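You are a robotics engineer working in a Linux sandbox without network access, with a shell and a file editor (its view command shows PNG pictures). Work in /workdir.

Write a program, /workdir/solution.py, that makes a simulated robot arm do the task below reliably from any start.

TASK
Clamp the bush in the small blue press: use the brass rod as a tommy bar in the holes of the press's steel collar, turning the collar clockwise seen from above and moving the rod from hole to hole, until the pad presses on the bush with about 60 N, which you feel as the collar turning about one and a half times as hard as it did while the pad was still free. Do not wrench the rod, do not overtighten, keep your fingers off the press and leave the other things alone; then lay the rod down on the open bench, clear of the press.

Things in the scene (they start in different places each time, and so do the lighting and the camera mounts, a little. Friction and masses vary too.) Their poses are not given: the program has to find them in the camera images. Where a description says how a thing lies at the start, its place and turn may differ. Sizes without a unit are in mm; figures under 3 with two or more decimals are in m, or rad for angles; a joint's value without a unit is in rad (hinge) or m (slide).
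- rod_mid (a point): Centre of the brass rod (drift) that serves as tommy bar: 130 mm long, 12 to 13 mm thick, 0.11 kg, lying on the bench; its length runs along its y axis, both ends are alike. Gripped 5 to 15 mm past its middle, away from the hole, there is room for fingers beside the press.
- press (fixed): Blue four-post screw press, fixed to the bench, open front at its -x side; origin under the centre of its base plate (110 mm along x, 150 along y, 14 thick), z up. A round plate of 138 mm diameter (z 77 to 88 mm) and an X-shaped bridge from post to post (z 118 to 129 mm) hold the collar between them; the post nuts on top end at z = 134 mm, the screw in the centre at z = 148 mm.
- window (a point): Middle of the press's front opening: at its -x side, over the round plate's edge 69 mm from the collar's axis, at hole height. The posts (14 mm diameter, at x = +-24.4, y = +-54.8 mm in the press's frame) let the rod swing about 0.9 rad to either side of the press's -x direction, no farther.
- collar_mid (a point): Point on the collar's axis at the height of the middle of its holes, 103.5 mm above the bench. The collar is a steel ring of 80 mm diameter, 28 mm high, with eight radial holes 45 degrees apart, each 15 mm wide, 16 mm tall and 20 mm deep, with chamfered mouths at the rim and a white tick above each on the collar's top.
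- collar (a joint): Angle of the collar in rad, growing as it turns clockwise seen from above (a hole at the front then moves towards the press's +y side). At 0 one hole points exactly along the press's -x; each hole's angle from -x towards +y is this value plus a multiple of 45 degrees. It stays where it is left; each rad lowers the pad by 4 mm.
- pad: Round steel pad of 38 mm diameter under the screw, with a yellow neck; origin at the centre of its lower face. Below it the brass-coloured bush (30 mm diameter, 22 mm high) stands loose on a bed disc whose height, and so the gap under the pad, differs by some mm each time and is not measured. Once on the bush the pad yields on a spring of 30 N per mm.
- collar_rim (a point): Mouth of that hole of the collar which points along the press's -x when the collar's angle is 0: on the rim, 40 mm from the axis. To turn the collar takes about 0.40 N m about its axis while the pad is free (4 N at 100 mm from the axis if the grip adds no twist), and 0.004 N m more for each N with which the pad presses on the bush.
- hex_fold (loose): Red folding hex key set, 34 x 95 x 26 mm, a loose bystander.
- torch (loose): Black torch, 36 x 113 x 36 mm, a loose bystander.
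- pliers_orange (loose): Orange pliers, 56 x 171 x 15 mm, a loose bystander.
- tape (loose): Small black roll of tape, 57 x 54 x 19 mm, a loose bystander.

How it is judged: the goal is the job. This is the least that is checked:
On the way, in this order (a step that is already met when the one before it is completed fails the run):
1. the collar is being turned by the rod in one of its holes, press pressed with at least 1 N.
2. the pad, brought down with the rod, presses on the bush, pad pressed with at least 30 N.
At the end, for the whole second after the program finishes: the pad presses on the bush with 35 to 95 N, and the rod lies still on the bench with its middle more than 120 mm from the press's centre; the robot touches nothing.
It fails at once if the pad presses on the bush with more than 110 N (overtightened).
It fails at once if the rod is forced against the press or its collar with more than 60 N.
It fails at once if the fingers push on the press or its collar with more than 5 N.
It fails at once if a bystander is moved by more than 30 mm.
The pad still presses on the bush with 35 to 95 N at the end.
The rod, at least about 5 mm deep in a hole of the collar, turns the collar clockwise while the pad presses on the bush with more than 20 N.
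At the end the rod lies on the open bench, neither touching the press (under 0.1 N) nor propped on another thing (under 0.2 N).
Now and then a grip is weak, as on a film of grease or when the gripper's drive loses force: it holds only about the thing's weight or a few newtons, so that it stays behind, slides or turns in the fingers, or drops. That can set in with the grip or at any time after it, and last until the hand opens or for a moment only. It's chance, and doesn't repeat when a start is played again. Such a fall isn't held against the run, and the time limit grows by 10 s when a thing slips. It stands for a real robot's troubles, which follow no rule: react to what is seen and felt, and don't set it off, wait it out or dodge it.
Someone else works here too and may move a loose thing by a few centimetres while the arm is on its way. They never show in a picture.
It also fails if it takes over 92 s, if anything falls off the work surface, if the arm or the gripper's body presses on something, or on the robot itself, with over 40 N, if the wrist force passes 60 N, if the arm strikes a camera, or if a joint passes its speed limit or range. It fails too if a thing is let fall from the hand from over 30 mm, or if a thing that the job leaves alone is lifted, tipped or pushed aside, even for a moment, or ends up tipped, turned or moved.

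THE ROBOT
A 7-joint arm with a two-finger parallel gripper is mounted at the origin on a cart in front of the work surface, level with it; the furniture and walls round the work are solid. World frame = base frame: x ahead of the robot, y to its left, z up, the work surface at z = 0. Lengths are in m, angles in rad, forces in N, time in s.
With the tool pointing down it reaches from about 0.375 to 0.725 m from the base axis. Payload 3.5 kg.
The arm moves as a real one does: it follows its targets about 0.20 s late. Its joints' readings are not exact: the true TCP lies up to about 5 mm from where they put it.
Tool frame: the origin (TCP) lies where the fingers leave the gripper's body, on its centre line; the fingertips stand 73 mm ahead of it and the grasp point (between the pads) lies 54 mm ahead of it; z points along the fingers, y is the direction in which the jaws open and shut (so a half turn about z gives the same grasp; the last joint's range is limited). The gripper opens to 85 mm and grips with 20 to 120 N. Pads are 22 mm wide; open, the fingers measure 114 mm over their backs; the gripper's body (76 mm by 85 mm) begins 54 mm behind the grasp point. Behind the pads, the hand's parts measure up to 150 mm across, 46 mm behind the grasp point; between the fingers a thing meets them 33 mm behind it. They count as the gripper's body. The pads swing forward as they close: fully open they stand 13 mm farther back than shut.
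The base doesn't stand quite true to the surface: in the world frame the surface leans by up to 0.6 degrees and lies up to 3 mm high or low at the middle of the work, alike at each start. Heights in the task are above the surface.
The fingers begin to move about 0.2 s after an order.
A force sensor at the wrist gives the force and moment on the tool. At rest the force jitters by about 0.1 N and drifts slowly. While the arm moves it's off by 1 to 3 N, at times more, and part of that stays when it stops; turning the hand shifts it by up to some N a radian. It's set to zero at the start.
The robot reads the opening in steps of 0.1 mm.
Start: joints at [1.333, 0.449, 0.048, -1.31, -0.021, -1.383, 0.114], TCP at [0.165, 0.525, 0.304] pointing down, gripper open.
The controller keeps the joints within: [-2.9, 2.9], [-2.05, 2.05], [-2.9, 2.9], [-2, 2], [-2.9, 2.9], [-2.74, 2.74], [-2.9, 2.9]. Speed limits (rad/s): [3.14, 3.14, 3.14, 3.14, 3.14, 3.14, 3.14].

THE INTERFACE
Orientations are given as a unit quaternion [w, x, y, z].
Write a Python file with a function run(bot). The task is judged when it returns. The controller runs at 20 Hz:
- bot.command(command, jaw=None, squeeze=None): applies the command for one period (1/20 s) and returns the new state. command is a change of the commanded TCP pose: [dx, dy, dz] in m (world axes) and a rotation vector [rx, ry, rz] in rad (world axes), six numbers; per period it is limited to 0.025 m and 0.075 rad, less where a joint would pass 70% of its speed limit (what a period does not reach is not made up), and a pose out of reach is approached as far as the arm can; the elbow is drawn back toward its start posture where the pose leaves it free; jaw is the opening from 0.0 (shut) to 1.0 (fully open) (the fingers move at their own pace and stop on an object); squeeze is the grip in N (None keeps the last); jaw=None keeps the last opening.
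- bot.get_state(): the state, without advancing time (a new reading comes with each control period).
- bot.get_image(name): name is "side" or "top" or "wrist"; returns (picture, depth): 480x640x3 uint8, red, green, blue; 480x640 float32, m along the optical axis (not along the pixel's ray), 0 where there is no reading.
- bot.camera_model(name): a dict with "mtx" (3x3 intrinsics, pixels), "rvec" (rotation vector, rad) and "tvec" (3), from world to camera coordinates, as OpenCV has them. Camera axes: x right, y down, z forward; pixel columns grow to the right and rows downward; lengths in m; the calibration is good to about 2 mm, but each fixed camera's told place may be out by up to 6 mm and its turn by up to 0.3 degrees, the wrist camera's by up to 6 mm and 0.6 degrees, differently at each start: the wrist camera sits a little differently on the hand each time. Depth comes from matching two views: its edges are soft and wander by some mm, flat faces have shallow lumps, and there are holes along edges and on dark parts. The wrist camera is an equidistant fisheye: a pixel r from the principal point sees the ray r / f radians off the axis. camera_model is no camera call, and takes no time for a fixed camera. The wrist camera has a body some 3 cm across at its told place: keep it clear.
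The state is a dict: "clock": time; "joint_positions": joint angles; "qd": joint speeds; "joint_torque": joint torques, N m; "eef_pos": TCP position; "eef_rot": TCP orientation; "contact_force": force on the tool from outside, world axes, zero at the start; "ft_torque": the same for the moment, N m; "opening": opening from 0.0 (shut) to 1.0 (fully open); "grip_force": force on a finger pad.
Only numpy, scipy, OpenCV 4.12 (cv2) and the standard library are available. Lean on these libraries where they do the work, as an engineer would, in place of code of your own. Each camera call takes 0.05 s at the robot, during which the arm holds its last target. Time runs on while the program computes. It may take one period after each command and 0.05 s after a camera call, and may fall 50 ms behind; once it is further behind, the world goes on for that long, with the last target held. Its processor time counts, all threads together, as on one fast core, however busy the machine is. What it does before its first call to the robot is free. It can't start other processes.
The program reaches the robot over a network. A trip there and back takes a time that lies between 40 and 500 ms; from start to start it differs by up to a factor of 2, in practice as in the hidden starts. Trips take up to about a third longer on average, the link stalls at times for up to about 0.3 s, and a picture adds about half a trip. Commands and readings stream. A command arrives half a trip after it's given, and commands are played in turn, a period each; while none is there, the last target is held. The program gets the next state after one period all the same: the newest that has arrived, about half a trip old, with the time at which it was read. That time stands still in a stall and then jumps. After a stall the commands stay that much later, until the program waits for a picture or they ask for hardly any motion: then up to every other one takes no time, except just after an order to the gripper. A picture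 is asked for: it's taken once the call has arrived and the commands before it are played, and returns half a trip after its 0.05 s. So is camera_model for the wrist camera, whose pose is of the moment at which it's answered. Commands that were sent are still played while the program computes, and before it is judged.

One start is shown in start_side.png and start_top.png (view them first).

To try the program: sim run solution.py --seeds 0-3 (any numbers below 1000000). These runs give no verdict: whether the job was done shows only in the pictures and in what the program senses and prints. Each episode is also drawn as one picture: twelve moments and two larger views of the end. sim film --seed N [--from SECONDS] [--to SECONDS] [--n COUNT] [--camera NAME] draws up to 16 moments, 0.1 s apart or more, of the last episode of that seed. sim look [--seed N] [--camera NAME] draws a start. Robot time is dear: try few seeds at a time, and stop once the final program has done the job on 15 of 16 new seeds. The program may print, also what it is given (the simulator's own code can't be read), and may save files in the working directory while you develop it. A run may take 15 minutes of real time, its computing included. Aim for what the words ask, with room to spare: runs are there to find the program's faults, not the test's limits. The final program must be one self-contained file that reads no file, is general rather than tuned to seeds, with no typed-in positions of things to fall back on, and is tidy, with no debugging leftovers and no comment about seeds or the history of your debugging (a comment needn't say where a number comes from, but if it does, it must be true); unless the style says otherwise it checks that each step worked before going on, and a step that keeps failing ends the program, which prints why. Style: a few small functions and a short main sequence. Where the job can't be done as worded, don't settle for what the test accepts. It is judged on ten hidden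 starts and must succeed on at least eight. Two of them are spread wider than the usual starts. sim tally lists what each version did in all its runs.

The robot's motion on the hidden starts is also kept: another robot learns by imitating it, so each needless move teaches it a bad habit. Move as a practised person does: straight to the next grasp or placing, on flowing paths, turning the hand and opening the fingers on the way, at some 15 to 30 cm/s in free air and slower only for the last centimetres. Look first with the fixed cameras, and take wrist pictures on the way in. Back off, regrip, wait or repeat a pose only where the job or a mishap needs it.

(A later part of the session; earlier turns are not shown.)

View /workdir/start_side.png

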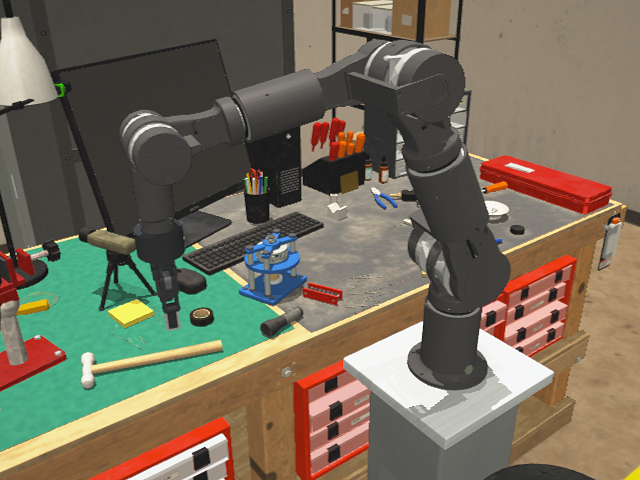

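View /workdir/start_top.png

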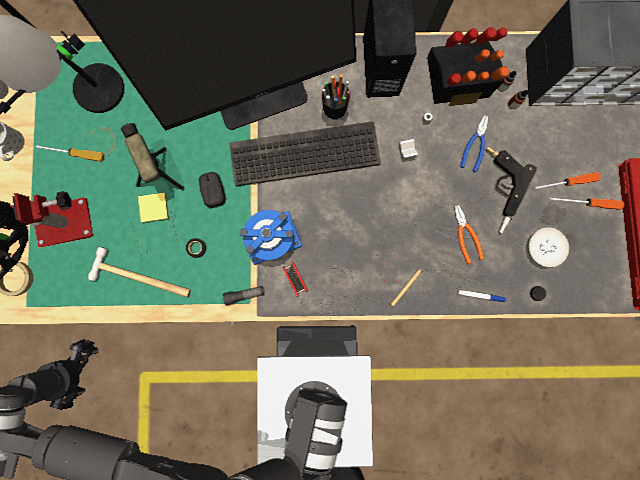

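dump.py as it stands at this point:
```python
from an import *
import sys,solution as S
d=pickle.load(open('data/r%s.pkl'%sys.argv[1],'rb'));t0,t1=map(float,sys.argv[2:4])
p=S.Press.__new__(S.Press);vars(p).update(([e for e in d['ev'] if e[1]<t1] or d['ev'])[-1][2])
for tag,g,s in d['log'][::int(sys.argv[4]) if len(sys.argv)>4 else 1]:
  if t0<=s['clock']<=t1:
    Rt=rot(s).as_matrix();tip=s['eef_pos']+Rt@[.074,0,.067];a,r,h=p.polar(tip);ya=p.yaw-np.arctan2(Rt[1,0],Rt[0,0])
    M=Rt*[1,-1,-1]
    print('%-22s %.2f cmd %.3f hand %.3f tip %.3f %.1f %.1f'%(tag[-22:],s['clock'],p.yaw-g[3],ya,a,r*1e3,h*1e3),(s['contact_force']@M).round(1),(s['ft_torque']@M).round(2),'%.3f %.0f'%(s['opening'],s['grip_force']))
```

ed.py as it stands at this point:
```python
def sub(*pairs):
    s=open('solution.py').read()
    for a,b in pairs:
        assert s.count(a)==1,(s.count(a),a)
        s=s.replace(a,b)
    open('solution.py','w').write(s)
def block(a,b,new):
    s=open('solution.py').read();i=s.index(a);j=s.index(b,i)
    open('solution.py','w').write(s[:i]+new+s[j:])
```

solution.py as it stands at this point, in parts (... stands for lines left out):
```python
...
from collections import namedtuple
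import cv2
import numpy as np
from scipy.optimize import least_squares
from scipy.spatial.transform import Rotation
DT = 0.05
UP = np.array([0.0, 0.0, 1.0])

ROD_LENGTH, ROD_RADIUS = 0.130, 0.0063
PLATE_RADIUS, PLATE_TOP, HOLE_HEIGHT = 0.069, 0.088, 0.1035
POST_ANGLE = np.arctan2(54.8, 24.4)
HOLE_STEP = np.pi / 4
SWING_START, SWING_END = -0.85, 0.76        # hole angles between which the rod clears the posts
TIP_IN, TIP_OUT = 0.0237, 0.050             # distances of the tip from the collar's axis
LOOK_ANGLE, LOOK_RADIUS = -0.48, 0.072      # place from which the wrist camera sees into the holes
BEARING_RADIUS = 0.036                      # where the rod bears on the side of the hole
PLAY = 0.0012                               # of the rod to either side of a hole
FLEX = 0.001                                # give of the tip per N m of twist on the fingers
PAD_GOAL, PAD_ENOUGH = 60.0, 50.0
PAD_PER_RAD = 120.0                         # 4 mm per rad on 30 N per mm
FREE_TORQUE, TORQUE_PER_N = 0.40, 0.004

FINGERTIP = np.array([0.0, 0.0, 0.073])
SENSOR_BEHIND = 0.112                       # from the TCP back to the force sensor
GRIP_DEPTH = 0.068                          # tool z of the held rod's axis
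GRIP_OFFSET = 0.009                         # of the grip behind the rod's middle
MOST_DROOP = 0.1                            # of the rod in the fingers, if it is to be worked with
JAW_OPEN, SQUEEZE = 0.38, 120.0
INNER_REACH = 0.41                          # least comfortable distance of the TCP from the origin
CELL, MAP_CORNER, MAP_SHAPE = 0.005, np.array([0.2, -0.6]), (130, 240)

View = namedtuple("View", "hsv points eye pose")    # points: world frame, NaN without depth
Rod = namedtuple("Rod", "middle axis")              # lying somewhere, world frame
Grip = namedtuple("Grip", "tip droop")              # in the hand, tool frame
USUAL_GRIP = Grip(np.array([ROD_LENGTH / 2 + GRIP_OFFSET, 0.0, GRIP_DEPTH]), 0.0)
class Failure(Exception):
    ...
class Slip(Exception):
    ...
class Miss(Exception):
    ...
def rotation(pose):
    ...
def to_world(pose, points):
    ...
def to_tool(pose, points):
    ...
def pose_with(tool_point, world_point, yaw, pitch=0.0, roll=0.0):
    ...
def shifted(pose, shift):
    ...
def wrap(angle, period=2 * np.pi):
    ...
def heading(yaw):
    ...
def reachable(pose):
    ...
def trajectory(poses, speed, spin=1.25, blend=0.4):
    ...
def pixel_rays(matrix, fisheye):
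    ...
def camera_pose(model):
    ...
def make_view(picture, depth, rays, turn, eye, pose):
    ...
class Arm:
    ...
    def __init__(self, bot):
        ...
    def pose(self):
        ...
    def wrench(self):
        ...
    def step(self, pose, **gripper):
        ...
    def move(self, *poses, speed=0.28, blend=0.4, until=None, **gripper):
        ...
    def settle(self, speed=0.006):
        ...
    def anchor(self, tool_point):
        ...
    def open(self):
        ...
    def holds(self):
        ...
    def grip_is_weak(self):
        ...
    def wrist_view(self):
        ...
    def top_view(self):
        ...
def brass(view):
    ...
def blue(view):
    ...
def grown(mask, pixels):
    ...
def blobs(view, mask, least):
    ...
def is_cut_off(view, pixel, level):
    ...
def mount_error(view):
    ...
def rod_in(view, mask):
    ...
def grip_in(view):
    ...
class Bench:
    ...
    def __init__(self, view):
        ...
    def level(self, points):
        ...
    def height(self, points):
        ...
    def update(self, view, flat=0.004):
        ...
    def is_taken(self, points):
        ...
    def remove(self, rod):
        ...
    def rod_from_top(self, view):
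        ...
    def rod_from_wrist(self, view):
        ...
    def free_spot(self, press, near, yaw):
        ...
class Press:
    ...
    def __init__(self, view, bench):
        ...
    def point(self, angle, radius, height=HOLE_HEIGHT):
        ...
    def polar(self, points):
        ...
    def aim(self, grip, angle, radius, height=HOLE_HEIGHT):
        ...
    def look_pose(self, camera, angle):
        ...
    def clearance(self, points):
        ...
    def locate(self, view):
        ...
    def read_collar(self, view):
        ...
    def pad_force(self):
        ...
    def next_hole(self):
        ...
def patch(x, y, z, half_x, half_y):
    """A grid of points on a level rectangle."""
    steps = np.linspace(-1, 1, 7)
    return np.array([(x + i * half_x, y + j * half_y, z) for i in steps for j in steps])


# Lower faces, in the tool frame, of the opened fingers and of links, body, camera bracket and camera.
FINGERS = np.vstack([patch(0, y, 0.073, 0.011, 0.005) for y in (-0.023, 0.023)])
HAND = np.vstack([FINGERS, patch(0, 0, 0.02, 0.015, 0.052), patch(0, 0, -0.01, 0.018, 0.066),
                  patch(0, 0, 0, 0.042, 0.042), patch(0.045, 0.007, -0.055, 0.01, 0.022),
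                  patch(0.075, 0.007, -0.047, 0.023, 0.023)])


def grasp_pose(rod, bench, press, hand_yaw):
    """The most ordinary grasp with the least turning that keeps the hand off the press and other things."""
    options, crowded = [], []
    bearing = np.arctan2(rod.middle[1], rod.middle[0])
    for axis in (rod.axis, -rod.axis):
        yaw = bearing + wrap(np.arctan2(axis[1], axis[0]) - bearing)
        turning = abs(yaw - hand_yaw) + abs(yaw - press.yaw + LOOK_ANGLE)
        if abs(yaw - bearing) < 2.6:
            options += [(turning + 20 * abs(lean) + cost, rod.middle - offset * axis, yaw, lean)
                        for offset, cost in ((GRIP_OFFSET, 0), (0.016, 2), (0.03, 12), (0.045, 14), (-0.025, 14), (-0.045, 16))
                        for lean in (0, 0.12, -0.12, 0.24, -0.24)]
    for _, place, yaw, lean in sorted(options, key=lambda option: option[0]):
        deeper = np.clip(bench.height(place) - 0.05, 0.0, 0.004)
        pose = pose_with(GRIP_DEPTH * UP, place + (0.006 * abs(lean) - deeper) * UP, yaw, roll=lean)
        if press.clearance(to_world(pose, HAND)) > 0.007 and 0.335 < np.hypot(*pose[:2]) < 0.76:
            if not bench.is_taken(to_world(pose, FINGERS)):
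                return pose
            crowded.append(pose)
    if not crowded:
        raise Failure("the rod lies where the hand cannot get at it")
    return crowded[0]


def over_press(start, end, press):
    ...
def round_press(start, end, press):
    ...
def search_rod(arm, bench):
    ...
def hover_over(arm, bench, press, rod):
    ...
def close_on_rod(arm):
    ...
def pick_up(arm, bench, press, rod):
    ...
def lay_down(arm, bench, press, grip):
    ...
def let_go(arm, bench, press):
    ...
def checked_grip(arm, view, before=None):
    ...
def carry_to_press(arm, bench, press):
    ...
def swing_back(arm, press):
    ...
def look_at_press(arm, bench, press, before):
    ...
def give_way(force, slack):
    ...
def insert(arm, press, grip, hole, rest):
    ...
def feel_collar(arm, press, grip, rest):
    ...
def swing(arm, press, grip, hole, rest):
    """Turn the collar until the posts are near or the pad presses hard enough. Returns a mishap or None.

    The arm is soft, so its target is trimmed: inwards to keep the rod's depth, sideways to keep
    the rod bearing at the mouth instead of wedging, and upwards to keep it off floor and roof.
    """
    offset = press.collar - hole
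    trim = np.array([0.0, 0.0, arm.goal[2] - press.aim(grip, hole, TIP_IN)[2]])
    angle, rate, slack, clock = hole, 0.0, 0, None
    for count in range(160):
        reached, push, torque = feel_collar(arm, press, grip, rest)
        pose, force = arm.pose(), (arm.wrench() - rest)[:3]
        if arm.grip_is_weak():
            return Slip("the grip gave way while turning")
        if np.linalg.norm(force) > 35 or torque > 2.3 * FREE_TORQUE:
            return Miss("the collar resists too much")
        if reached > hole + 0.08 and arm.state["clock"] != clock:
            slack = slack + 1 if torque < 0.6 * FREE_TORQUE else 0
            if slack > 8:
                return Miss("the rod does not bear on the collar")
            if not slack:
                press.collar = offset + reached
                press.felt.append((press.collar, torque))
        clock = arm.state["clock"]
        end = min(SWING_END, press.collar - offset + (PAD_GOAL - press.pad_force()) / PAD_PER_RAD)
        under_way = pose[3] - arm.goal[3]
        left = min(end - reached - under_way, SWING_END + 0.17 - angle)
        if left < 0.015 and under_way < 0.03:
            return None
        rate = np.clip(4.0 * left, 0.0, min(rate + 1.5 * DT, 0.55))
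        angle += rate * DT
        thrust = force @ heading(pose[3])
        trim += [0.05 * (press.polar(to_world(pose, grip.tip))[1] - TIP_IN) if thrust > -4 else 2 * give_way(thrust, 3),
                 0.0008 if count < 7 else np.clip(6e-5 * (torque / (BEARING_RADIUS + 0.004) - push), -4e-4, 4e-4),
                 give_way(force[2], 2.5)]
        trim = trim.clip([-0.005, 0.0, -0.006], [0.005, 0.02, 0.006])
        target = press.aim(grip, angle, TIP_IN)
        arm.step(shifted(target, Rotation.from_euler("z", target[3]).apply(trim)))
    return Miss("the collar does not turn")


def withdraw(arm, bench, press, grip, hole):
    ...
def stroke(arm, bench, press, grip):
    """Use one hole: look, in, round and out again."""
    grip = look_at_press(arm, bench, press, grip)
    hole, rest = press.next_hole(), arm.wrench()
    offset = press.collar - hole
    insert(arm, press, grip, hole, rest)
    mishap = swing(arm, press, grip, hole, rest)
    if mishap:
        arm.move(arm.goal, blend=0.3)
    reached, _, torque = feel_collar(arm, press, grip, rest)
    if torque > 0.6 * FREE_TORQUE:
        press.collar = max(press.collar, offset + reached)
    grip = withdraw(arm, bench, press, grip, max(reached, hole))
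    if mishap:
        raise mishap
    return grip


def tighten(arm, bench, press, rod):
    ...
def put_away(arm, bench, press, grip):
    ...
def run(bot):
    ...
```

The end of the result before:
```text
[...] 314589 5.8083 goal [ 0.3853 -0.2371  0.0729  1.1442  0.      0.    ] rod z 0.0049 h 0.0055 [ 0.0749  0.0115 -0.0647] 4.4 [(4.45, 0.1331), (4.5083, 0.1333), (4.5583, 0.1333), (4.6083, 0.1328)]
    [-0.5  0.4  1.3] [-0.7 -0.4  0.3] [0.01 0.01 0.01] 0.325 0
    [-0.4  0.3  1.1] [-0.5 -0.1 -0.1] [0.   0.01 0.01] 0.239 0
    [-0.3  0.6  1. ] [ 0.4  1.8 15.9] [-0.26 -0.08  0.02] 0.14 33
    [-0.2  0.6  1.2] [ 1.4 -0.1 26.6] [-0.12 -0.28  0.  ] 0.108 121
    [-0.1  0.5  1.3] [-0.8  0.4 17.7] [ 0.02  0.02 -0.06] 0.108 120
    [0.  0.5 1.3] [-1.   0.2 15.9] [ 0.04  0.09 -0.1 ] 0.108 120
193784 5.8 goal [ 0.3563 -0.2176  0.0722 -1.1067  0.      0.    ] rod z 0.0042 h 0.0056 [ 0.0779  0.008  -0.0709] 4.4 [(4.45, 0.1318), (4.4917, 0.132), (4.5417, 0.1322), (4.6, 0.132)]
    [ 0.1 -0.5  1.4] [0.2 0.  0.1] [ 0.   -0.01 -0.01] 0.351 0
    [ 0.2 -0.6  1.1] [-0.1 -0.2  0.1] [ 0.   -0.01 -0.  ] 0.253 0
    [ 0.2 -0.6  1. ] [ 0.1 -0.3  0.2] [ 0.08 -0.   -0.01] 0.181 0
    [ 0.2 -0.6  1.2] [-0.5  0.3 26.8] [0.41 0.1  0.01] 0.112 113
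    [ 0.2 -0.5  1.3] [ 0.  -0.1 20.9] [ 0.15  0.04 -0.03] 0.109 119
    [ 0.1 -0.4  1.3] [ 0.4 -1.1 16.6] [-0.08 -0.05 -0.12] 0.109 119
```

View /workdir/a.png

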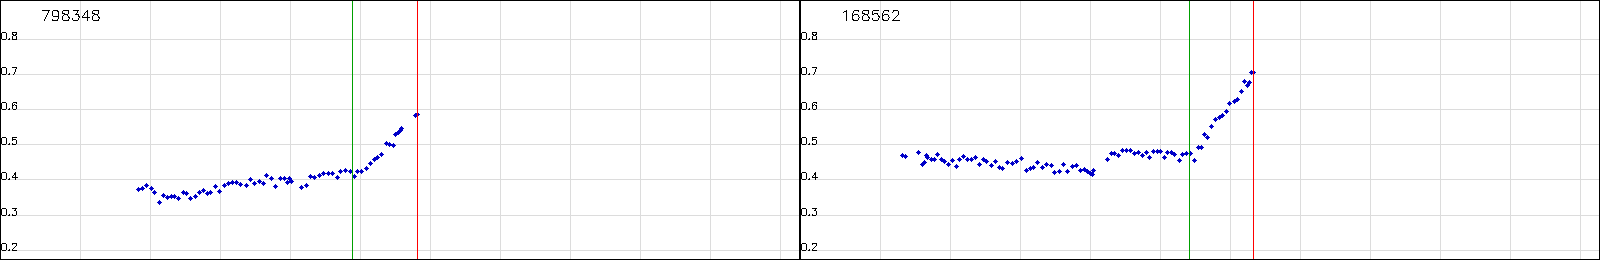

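```bash
cd /workdir; python3 dump.py 798348 5.3 6.3 2; python3 dump.py 168562 5.3 6.3 2; python3 - <<'E'
from ed import *
sub(("-0.85, 0.76 ","-0.86, 0.77 "),("GRIP_DEPTH = 0.068 ","GRIP_DEPTH = 0.0677"),("(0.006 * abs(lean) - deeper)","(0.011 * abs(lean) - deeper)"),
("0.018, 0.066)","0.018, 0.063)"),("turning + 20 * abs(lean)","turning + 30 * abs(lean)"),
('''        if left < 0.015 and under_way < 0.03:
''','''        if left < 0.015 and under_way < 0.03:
            press.collar += under_way
'''),
('''        arm.move(arm.goal, blend=0.3)
    reached, _, torque = feel_collar(arm, press, grip, rest)
    if torque > 0.6 * FREE_TORQUE:
        press.collar = max(press.collar, offset + reached)
    grip = withdraw(arm, bench, press, grip, max(reached, hole))
    if mishap:
        raise mishap
    return grip
''','''        arm.move(arm.goal, blend=0.3)
        reached, _, torque = feel_collar(arm, press, grip, rest)
        if torque > 0.6 * FREE_TORQUE:
            press.collar = max(press.collar, offset + reached)
        withdraw(arm, bench, press, grip, max(reached, hole))
        raise mishap
    return withdraw(arm, bench, press, grip, press.collar - offset)
'''))
E
sed -n '1,50p;/^# -.* picking/,$p' solution.py; awk 'length>120' solution.py
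```

```text
n/pick_up/close_on_rod 5.37 cmd 0.431 hand 0.432 tip -1.392 127.0 14.7 [-0.   0.  -0.4] [-0.08 -0.01 -0.01] 0.380 0
n/pick_up/close_on_rod 5.46 cmd 0.431 hand 0.432 tip -1.393 127.2 13.4 [-0.1  0.3 -0.3] [-0.1  -0.02 -0.02] 0.380 0
n/pick_up/close_on_rod 5.56 cmd 0.431 hand 0.431 tip -1.392 127.3 12.5 [-0.1 -0.1  0.2] [-0.09 -0.01  0.  ] 0.325 0
n/pick_up/close_on_rod 5.67 cmd 0.431 hand 0.432 tip -1.390 127.4 11.8 [-0.3  2.3 18.5] [ 0.24  0.04 -0.01] 0.141 38
en/carry_to_press/move 5.77 cmd 0.431 hand 0.432 tip -1.390 127.4 12.1 [-0.3  1.6 16.3] [0.12 0.01 0.  ] 0.106 120
en/carry_to_press/move 5.87 cmd 0.431 hand 0.433 tip -1.391 127.5 12.1 [-0.5  0.2  9.6] [-0.16 -0.04 -0.  ] 0.106 121
en/carry_to_press/move 5.97 cmd 0.430 hand 0.434 tip -1.390 127.8 12.1 [-0.3  0.4 -1. ] [-0.11 -0.03 -0.01] 0.146 17
tighten/let_go/settle  6.06 cmd 0.430 hand 0.433 tip -1.383 128.1 16.2 [-1.7  0.2 -1.4] [-0.08 -0.03 -0.01] 0.151 3
tighten/let_go/settle  6.17 cmd 0.430 hand 0.432 tip -1.376 128.0 24.6 [-0.5  0.2  0.9] [-0.08 -0.02 -0.01] 0.117 0
tighten/let_go/settle  6.27 cmd 0.430 hand 0.431 tip -1.382 127.9 29.6 [-0.5 -0.   0.6] [-0.07 -0.02  0.  ] 0.001 0
n/pick_up/close_on_rod 5.33 cmd -0.120 hand -0.121 tip -1.368 178.2 10.8 [ 0.5  0.1 -0.3] [-0.01  0.   -0.01] 0.380 0
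n/pick_up/close_on_rod 5.42 cmd -0.120 hand -0.121 tip -1.368 178.2 9.8 [ 0.1  0.  -0.5] [-0.02  0.01 -0.  ] 0.380 0
n/pick_up/close_on_rod 5.53 cmd -0.120 hand -0.121 tip -1.368 178.2 9.4 [0.1 0.4 0.1] [-0.02  0.01 -0.01] 0.239 0
n/pick_up/close_on_rod 5.54 cmd -0.120 hand -0.121 tip -1.368 178.2 9.3 [ 0.   0.2 -0. ] [-0.02  0.01 -0.  ] 0.210 0
en/carry_to_press/move 5.72 cmd -0.120 hand -0.123 tip -1.368 177.9 9.5 [-0.2 -0.6 16.3] [-0.11  0.03 -0.12] 0.109 119
en/carry_to_press/move 5.83 cmd -0.120 hand -0.122 tip -1.368 178.1 9.5 [-1.1 -2.3  3.5] [-0.21  0.12 -0.02] 0.119 99
tighten/let_go/settle  5.92 cmd -0.120 hand -0.119 tip -1.368 178.2 9.1 [0.3 0.7 0.3] [ 0.07 -0.01 -0.01] 0.149 9
tighten/let_go/settle  6.02 cmd -0.120 hand -0.119 tip -1.368 178.3 9.1 [ 0.4  0.5 -0.2] [ 0.03 -0.    0.  ] 0.149 8
tighten/let_go/settle  6.12 cmd -0.120 hand -0.119 tip -1.362 178.1 9.6 [-0.2  0.  -1.8] [ 0.02 -0.01 -0.  ] 0.149 8
tighten/let_go/settle  6.22 cmd -0.120 hand -0.119 tip -1.357 178.3 14.0 [-0.9  0.  -0.8] [ 0.    0.02 -0.02] 0.149 6
"""Clamp the bush in the screw press, using the brass rod as a tommy bar.

A pose is [x, y, z, yaw, pitch, roll] of the TCP; with all angles zero the hand points down.
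The rod is held along the tool's x axis, with its working end (the tip) under the wrist camera.
Angles round the press count from its front towards its +y side, as the collar's does.
"""
from collections import namedtuple

import cv2
import numpy as np
from scipy.optimize import least_squares
from scipy.spatial.transform import Rotation

DT = 0.05
UP = np.array([0.0, 0.0, 1.0])

ROD_LENGTH, ROD_RADIUS = 0.130, 0.0063
PLATE_RADIUS, PLATE_TOP, HOLE_HEIGHT = 0.069, 0.088, 0.1035
POST_ANGLE = np.arctan2(54.8, 24.4)
HOLE_STEP = np.pi / 4
SWING_START, SWING_END = -0.86, 0.77        # hole angles between which the rod clears the posts
TIP_IN, TIP_OUT = 0.0237, 0.050             # distances of the tip from the collar's axis
LOOK_ANGLE, LOOK_RADIUS = -0.48, 0.072      # place from which the wrist camera sees into the holes
BEARING_RADIUS = 0.036                      # where the rod bears on the side of the hole
PLAY = 0.0012                               # of the rod to either side of a hole
FLEX = 0.001                                # give of the tip per N m of twist on the fingers
PAD_GOAL, PAD_ENOUGH = 60.0, 50.0
PAD_PER_RAD = 120.0                         # 4 mm per rad on 30 N per mm
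FREE_TORQUE, TORQUE_PER_N = 0.40, 0.004

FINGERTIP = np.array([0.0, 0.0, 0.073])
SENSOR_BEHIND = 0.112                       # from the TCP back to the force sensor
GRIP_DEPTH = 0.0677                         # tool z of the held rod's axis
GRIP_OFFSET = 0.009                         # of the grip behind the rod's middle
MOST_DROOP = 0.1                            # of the rod in the fingers, if it is to be worked with
JAW_OPEN, SQUEEZE = 0.38, 120.0
INNER_REACH = 0.41                          # least comfortable distance of the TCP from the origin
CELL, MAP_CORNER, MAP_SHAPE = 0.005, np.array([0.2, -0.6]), (130, 240)

View = namedtuple("View", "hsv points eye pose")    # points: world frame, NaN without depth
Rod = namedtuple("Rod", "middle axis")              # lying somewhere, world frame
Grip = namedtuple("Grip", "tip droop")              # in the hand, tool frame
USUAL_GRIP = Grip(np.array([ROD_LENGTH / 2 + GRIP_OFFSET, 0.0, GRIP_DEPTH]), 0.0)


class Failure(Exception):
    """The job cannot go on."""


class Slip(Exception):
# ---------------------------------------------------------------- picking up and laying down

def patch(x, y, z, half_x, half_y):
    """A grid of points on a level rectangle."""
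    steps = np.linspace(-1, 1, 7)
    return np.array([(x + i * half_x, y + j * half_y, z) for i in steps for j in steps])


# Lower faces, in the tool frame, of the opened fingers and of links, body, camera bracket and camera.
FINGERS = np.vstack([patch(0, y, 0.073, 0.011, 0.005) for y in (-0.023, 0.023)])
HAND = np.vstack([FINGERS, patch(0, 0, 0.02, 0.015, 0.052), patch(0, 0, -0.01, 0.018, 0.063),
                  patch(0, 0, 0, 0.042, 0.042), patch(0.045, 0.007, -0.055, 0.01, 0.022),
                  patch(0.075, 0.007, -0.047, 0.023, 0.023)])


def grasp_pose(rod, bench, press, hand_yaw):
    """The most ordinary grasp with the least turning that keeps the hand off the press and other things."""
    options, crowded = [], []
    bearing = np.arctan2(rod.middle[1], rod.middle[0])
    for axis in (rod.axis, -rod.axis):
        yaw = bearing + wrap(np.arctan2(axis[1], axis[0]) - bearing)
        turning = abs(yaw - hand_yaw) + abs(yaw - press.yaw + LOOK_ANGLE)
        if abs(yaw - bearing) < 2.6:
            options += [(turning + 30 * abs(lean) + cost, rod.middle - offset * axis, yaw, lean)
                        for offset, cost in ((GRIP_OFFSET, 0), (0.016, 2), (0.03, 12), (0.045, 14), (-0.025, 14), (-0.045, 16))
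                        for lean in (0, 0.12, -0.12, 0.24, -0.24)]
    for _, place, yaw, lean in sorted(options, key=lambda option: option[0]):
        deeper = np.clip(bench.height(place) - 0.05, 0.0, 0.004)
        pose = pose_with(GRIP_DEPTH * UP, place + (0.011 * abs(lean) - deeper) * UP, yaw, roll=lean)
        if press.clearance(to_world(pose, HAND)) > 0.007 and 0.335 < np.hypot(*pose[:2]) < 0.76:
            if not bench.is_taken(to_world(pose, FINGERS)):
                return pose
            crowded.append(pose)
    if not crowded:
        raise Failure("the rod lies where the hand cannot get at it")
    return crowded[0]


def over_press(start, end, press):
    """Waypoints for the empty hand: straight, but high enough over the press and not too near the base."""
    poses = np.linspace(shifted(start, np.clip(end[2] - start[2], 0.0, 0.06) * UP), end, 25)
    if np.linalg.norm(end[:2] - start[:2]) > 0.06 or abs(end[3] - start[3]) > 0.6:
        poses[1:, :2] *= np.maximum(min(0.4, np.hypot(*end[:2])) / np.hypot(*poses[1:, :2].T), 1)[:, None]
        floor = np.interp(press.polar(poses[:, :3])[1], [0.13, 0.24], [0.255, 0.12])
        poses[:, 2] = np.maximum(poses[:, 2], np.maximum.accumulate(floor[::-1])[::-1])
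    return [*map(reachable, poses), end]


def round_press(start, end, press):
    """Waypoints for the hand with the rod: straight, but bent to keep fingers and tip off the press."""
    poses, share = np.linspace(start, end, 15), np.linspace(0.0, 1.0, 15)
    for part, distance in ((FINGERTIP, 0.15), (USUAL_GRIP.tip, 0.09)):
        outward = np.array([to_world(pose, part)[:2] for pose in poses]) - press.centre
        radius = np.linalg.norm(outward, axis=1)
        least = np.minimum(radius[0] + 0.12 * share, radius[-1] + 0.12 * (1 - share)).clip(None, distance)
        poses[:, :2] += outward * np.maximum(least / radius - 1, 0.0)[:, None]
    return [*map(reachable, poses)]


def search_rod(arm, bench):
    """Find the rod again: from where the hand is, then from higher up, then with the top camera."""
    arm.settle(0.02)
    rod = bench.rod_from_wrist(arm.wrist_view())
    if rod is None:
        arm.move(np.r_[arm.goal[:2], 0.32, arm.goal[3], 0.0, 0.0])
        arm.settle(0.03)
        rod = bench.rod_from_wrist(arm.wrist_view()) or bench.rod_from_top(arm.top_view())
    if rod is None:
        raise Failure("the rod is nowhere to be seen")
    return rod


def hover_over(arm, bench, press, rod):
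    """Bring the open hand above the rod, following it if it has moved. Returns the rod as seen from there."""
    for _ in range(5):
        hover = shifted(grasp_pose(rod, bench, press, arm.goal[3]), 0.06 * UP)
        arm.move(*over_press(arm.goal, hover, press), speed=0.3, jaw=JAW_OPEN)
        arm.settle(0.012)
        seen = bench.rod_from_wrist(arm.wrist_view())
        if seen and np.linalg.norm(seen.middle - rod.middle) < 0.022 and abs(seen.axis @ rod.axis) > 0.97:
            return seen
        rod = seen or search_rod(arm, bench)
    raise Failure("the rod does not stay where it is seen")


def close_on_rod(arm):
    """Shut the fingers, giving way upwards if they come to press on something."""
    rest = arm.wrench()[2]
    for _ in range(22):
        give = 0.0003 if arm.wrench()[2] - rest > 8 else 0.0
        arm.step(shifted(arm.goal, give * UP), jaw=0.0, squeeze=SQUEEZE)
        if not arm.grip_is_weak() and arm.state["grip_force"] > 0.85 * SQUEEZE:
            return
    raise Slip("the fingers did not close firmly on the rod")


def pick_up(arm, bench, press, rod):
    """Grasp the rod and, if it reaches into the press, draw it out along its own axis."""
    gap = grasp_pose(rod, bench, press, arm.goal[3]) - arm.pose()
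    if np.linalg.norm(gap[:3]) > 0.02 or abs(gap[:3] @ heading(arm.goal[3] + np.pi / 2)) > 0.006 or abs(gap[3]) > 0.2:
        rod = hover_over(arm, bench, press, rod)
    arm.anchor(FINGERTIP)
    grasp, rest = grasp_pose(rod, bench, press, arm.goal[3]), arm.wrench()[2]
    above = shifted(grasp, np.clip(arm.goal[2] - grasp[2], 0.0, 0.02) * UP)
    if arm.move(above, grasp, speed=np.array([0.15, 0.05]), blend=0.25, until=lambda: arm.wrench()[2] - rest > 8):
        arm.move(shifted(arm.goal, 0.05 * UP), blend=0.1)
        raise Slip("the fingers met something on the way down to the rod")
    close_on_rod(arm)
    bench.remove(rod)
    outward = rod.axis * np.sign(rod.axis[:2] @ (rod.middle[:2] - press.centre))
    inside = 0.08 - press.polar(rod.middle - outward * ROD_LENGTH / 2)[1]
    if inside > 0:
        eased = shifted(arm.goal, 0.002 * UP)
        arm.move(eased, reachable(shifted(eased, inside * outward)), speed=0.07, blend=0.2)
    if abs(rod.axis[2]) > MOST_DROOP:
        raise Slip("the rod had to be taken aslant and needs a new grip")


def lay_down(arm, bench, press, grip):
    """Put the rod on the nearest free stretch of bench and open the hand. A slanted rod is pivoted flat."""
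    yaw, slope = arm.goal[3], np.tan(grip.droop)
    pads = max(grip.tip[2] - grip.tip[0] * slope, GRIP_DEPTH) * UP
    to_tip = grip.tip[0] / np.cos(grip.droop)
    to_middle = (to_tip - ROD_LENGTH / 2) * heading(yaw)
    to_low_end = to_tip if grip.droop > 0 else to_tip - ROD_LENGTH
    flat = bench.free_spot(press, to_world(arm.goal, pads) + to_middle, yaw) - to_middle + 0.0005 * UP
    arc = [pose_with(pads, flat + to_low_end * ((1 - np.cos(slant)) * heading(yaw) + np.sin(slant) * UP), yaw)
           for slant in np.linspace(grip.droop, 0.0, 6)]
    inside = max(0.078 - press.polar(to_world(arm.goal, grip.tip))[1], 0.0)
    above = shifted(arc[0], np.clip(np.linalg.norm(arc[0][:2] - arm.goal[:2]), 0.015, 0.055) * UP)
    way = round_press(shifted(arm.goal, -inside * heading(yaw)), above, press)
    rest = arm.wrench()[2]
    touched = arm.move(*way, shifted(arc[0], 0.01 * UP), arc[0], speed=np.r_[[0.22] * len(way), 0.15, 0.03],
                       blend=0.3, until=lambda: not arm.holds() or arm.wrench()[2] - rest > 10)
    if arm.holds() and (touched or abs(grip.droop) > 0.05):
        arm.move(*arc, speed=0.05, blend=0.2, squeeze=20.0, until=lambda: arm.wrench()[2] - rest > 20)
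    arm.open()


def let_go(arm, bench, press):
    """After a slip: get the rod out of the collar, set it down and open the hand."""
    for _ in range(4):
        arm.settle(0.03)
        if not arm.holds() or bench.height(to_world(arm.pose(), FINGERTIP)) < 0.008:
            break
        grip = grip_in(arm.wrist_view()) or USUAL_GRIP
        inside = TIP_OUT - press.polar(to_world(arm.pose(), grip.tip))[1]
        if inside < 0.007:
            lay_down(arm, bench, press, grip)
            break
        back = -heading(arm.goal[3]) + np.clip(grip.droop, -0.3, 0.3) * UP
        arm.move(shifted(arm.goal, max(inside, 0.02) * back), speed=0.06, blend=0.2)
    arm.open()


# ---------------------------------------------------------------- working the press

def checked_grip(arm, view, before=None):
    """The grip seen in the picture, if it is fit for the work and has not shifted."""
    grip = grip_in(view)
    if grip is None or arm.grip_is_weak():
        raise Slip("the hand has lost its hold on the rod")
    at_pads = grip.tip[2] - grip.tip[0] * np.tan(grip.droop)
    if not 0.067 < grip.tip[0] < 0.085 or abs(grip.droop) > MOST_DROOP or at_pads > FINGERTIP[2]:
        raise Slip("the rod sits badly in the fingers")
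    if before and np.linalg.norm(grip.tip - before.tip) > 0.004:
        raise Slip("the rod has shifted in the fingers")
    return grip


def carry_to_press(arm, bench, press):
    lifted = shifted(arm.goal, max(0.055 - bench.height(to_world(arm.goal, FINGERTIP)), 0.0) * UP)
    way = round_press(lifted, press.look_pose(arm.camera_place, LOOK_ANGLE), press)
    if arm.move(*way, speed=0.26, until=arm.grip_is_weak):
        raise Slip("the grip gave way on the way to the press")


def swing_back(arm, press):
    """Take the tip round the collar to where the next hole can be seen."""
    look = press.look_pose(arm.camera_place, press.next_hole())
    ends = [press.polar(to_world(pose, USUAL_GRIP.tip)) for pose in (arm.goal, look)]
    way = [reachable(press.aim(USUAL_GRIP, *place)) for place in np.linspace(*ends, 16)[1:]]
    if arm.move(*way, speed=0.22, blend=0.3, until=arm.grip_is_weak):
        raise Slip("the grip gave way between two holes")


def look_at_press(arm, bench, press, before):
    """Measure rod, press and holes in one wrist picture, so that the camera's errors cancel."""
    arm.settle()
    view = arm.wrist_view()
    grip = checked_grip(arm, view, before)
    arm.anchor(grip.tip)
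    bench.update(view)
    press.locate(view)
    press.read_collar(view)
    return grip


def give_way(force, slack):
    """One period's yielding to that part of a force which exceeds `slack`."""
    return np.clip(2.5e-5 * (force - np.clip(force, -slack, slack)), -3e-4, 3e-4)


def insert(arm, press, grip, hole, rest):
    """Curve in to the hole, steering by the joints' readings up to its mouth and by feel inside."""
    inward, mouth = heading(press.yaw - hole), press.point(hole, 0.04)
    way = [press.aim(grip, hole, radius) for radius in (0.053, 0.044, 0.035, TIP_IN)]
    trim = np.zeros(3)
    for pose in trajectory([arm.goal, *way], np.array([0.12, 0.035, 0.02, 0.03]), spin=0.8, blend=0.25):
        force, tip = (arm.wrench() - rest)[:3], to_world(arm.pose(), grip.tip)
        if not arm.holds():
            raise Slip("the rod fell out of the fingers at the hole")
        if -force @ inward > 10 or np.linalg.norm(force) > 20:
            arm.move(way[0], blend=0.05)
            raise Miss("the rod did not enter the hole")
        nudge = 0.12 * (mouth - tip) if 0.04 < press.polar(tip)[1] < 0.047 else give_way(force, 2.5)
        trim += nudge - (nudge @ inward) * inward
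        arm.step(shifted(pose, trim))


def feel_collar(arm, press, grip, rest):
    """The angle of the hole that the rod is in, the sideways push on the collar and the torque on it.

    Both are worked out from the wrist's moments, which are far steadier than its forces.
    """
    pose = arm.pose()
    roll, _, twist = rotation(pose).inv().apply((arm.wrench() - rest)[3:])
    push = -roll / (SENSOR_BEHIND + grip.tip[2])
    bearing = to_world(pose, grip.tip + [TIP_IN - BEARING_RADIUS, PLAY + FLEX * twist, 0.0])
    lever = press.polar(to_world(pose, grip.tip * UP))[1]
    return press.polar(bearing)[0], push, push * lever - twist


def swing(arm, press, grip, hole, rest):
    """Turn the collar until the posts are near or the pad presses hard enough. Returns a mishap or None.

    The arm is soft, so its target is trimmed: inwards to keep the rod's depth, sideways to keep
    the rod bearing at the mouth instead of wedging, and upwards to keep it off floor and roof.
    """
    offset = press.collar - hole
    trim = np.array([0.0, 0.0, arm.goal[2] - press.aim(grip, hole, TIP_IN)[2]])
    angle, rate, slack, clock = hole, 0.0, 0, None
    for count in range(160):
        reached, push, torque = feel_collar(arm, press, grip, rest)
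        pose, force = arm.pose(), (arm.wrench() - rest)[:3]
        if arm.grip_is_weak():
            return Slip("the grip gave way while turning")
        if np.linalg.norm(force) > 35 or torque > 2.3 * FREE_TORQUE:
            return Miss("the collar resists too much")
        if reached > hole + 0.08 and arm.state["clock"] != clock:
            slack = slack + 1 if torque < 0.6 * FREE_TORQUE else 0
            if slack > 8:
                return Miss("the rod does not bear on the collar")
            if not slack:
                press.collar = offset + reached
                press.felt.append((press.collar, torque))
        clock = arm.state["clock"]
        end = min(SWING_END, press.collar - offset + (PAD_GOAL - press.pad_force()) / PAD_PER_RAD)
        under_way = pose[3] - arm.goal[3]
        left = min(end - reached - under_way, SWING_END + 0.17 - angle)
        if left < 0.015 and under_way < 0.03:
            press.collar += under_way
            return None
        rate = np.clip(4.0 * left, 0.0, min(rate + 1.5 * DT, 0.55))
        angle += rate * DT
        thrust = force @ heading(pose[3])
        trim += [0.05 * (press.polar(to_world(pose, grip.tip))[1] - TIP_IN) if thrust > -4 else 2 * give_way(thrust, 3),
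                 0.0008 if count < 7 else np.clip(6e-5 * (torque / (BEARING_RADIUS + 0.004) - push), -4e-4, 4e-4),
                 give_way(force[2], 2.5)]
        trim = trim.clip([-0.005, 0.0, -0.006], [0.005, 0.02, 0.006])
        target = press.aim(grip, angle, TIP_IN)
        arm.step(shifted(target, Rotation.from_euler("z", target[3]).apply(trim)))
    return Miss("the collar does not turn")


def withdraw(arm, bench, press, grip, hole):
    """Ease off to the middle of the hole, draw the rod out and see that it came along."""
    arm.move(press.aim(grip, hole, TIP_IN), press.aim(grip, hole, TIP_OUT), speed=np.array([0.05, 0.09]), blend=0.2)
    arm.settle(0.045)
    view = arm.wrist_view()
    bench.update(view)
    return checked_grip(arm, view, grip)


def stroke(arm, bench, press, grip):
    """Use one hole: look, in, round and out again."""
    grip = look_at_press(arm, bench, press, grip)
    hole, rest = press.next_hole(), arm.wrench()
    offset = press.collar - hole
    insert(arm, press, grip, hole, rest)
    mishap = swing(arm, press, grip, hole, rest)
    if mishap:
        arm.move(arm.goal, blend=0.3)
        reached, _, torque = feel_collar(arm, press, grip, rest)
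        if torque > 0.6 * FREE_TORQUE:
            press.collar = max(press.collar, offset + reached)
        withdraw(arm, bench, press, grip, max(reached, hole))
        raise mishap
    return withdraw(arm, bench, press, grip, press.collar - offset)


def tighten(arm, bench, press, rod):
    """Fetch the rod and work the collar until the bush is clamped. Returns the grip, if there still is one."""
    grip, in_hand, mishaps = None, False, 0
    while press.pad_force() < PAD_ENOUGH:
        try:
            if in_hand:
                swing_back(arm, press)
            else:
                pick_up(arm, bench, press, rod or search_rod(arm, bench))
                carry_to_press(arm, bench, press)
                in_hand = True
            grip = stroke(arm, bench, press, grip)
        except (Slip, Miss) as mishap:
            print(f"{arm.state['clock']:.1f} s: {mishap}.")
            mishaps += 1
            if isinstance(mishap, Slip):
                let_go(arm, bench, press)
                rod, grip, in_hand = None, None, False
        if mishaps > 7 or press.collar > 4 * np.pi:
            let_go(arm, bench, press)
            raise Failure("too many mishaps" if mishaps > 7 else "the pad does not meet the bush")
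    return grip


def put_away(arm, bench, press, grip):
    """Lay the rod on the open bench, lift the hand off and see that the rod lies well."""
    for _ in range(3):
        if grip:
            lay_down(arm, bench, press, grip)
            arm.move(reachable(shifted(arm.goal, 0.08 * UP)))
        rod = search_rod(arm, bench)
        line = rod.middle + np.linspace(-0.5, 0.5, 14)[:, None] * ROD_LENGTH * rod.axis
        if press.polar(rod.middle)[1] > 0.13 and press.clearance(line) > 0.012 and bench.height(line).max() < 0.011:
            return
        try:
            pick_up(arm, bench, press, rod)
            arm.move(reachable(shifted(arm.goal, 0.05 * UP)))
            grip = grip_in(arm.wrist_view())
        except Slip:
            grip = None
        if grip is None:
            let_go(arm, bench, press)
    raise Failure("the rod could not be laid on the open bench")


def run(bot):
    try:
        arm = Arm(bot)
        view = arm.top_view()
        bench = Bench(view)
        press = Press(view, bench)
        rod = bench.rod_from_top(view)
        if rod is None:
            raise Failure("the rod is not in the top camera's picture")
        grip = tighten(arm, bench, press, rod)
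        put_away(arm, bench, press, grip)
        print(f"Done: the pad presses on the bush with about {press.pad_force():.0f} N.")
    except Failure as failure:
        print(f"Stopped: {failure}.")
                        for offset, cost in ((GRIP_OFFSET, 0), (0.016, 2), (0.03, 12), (0.045, 14), (-0.025, 14), (-0.045, 16))
```

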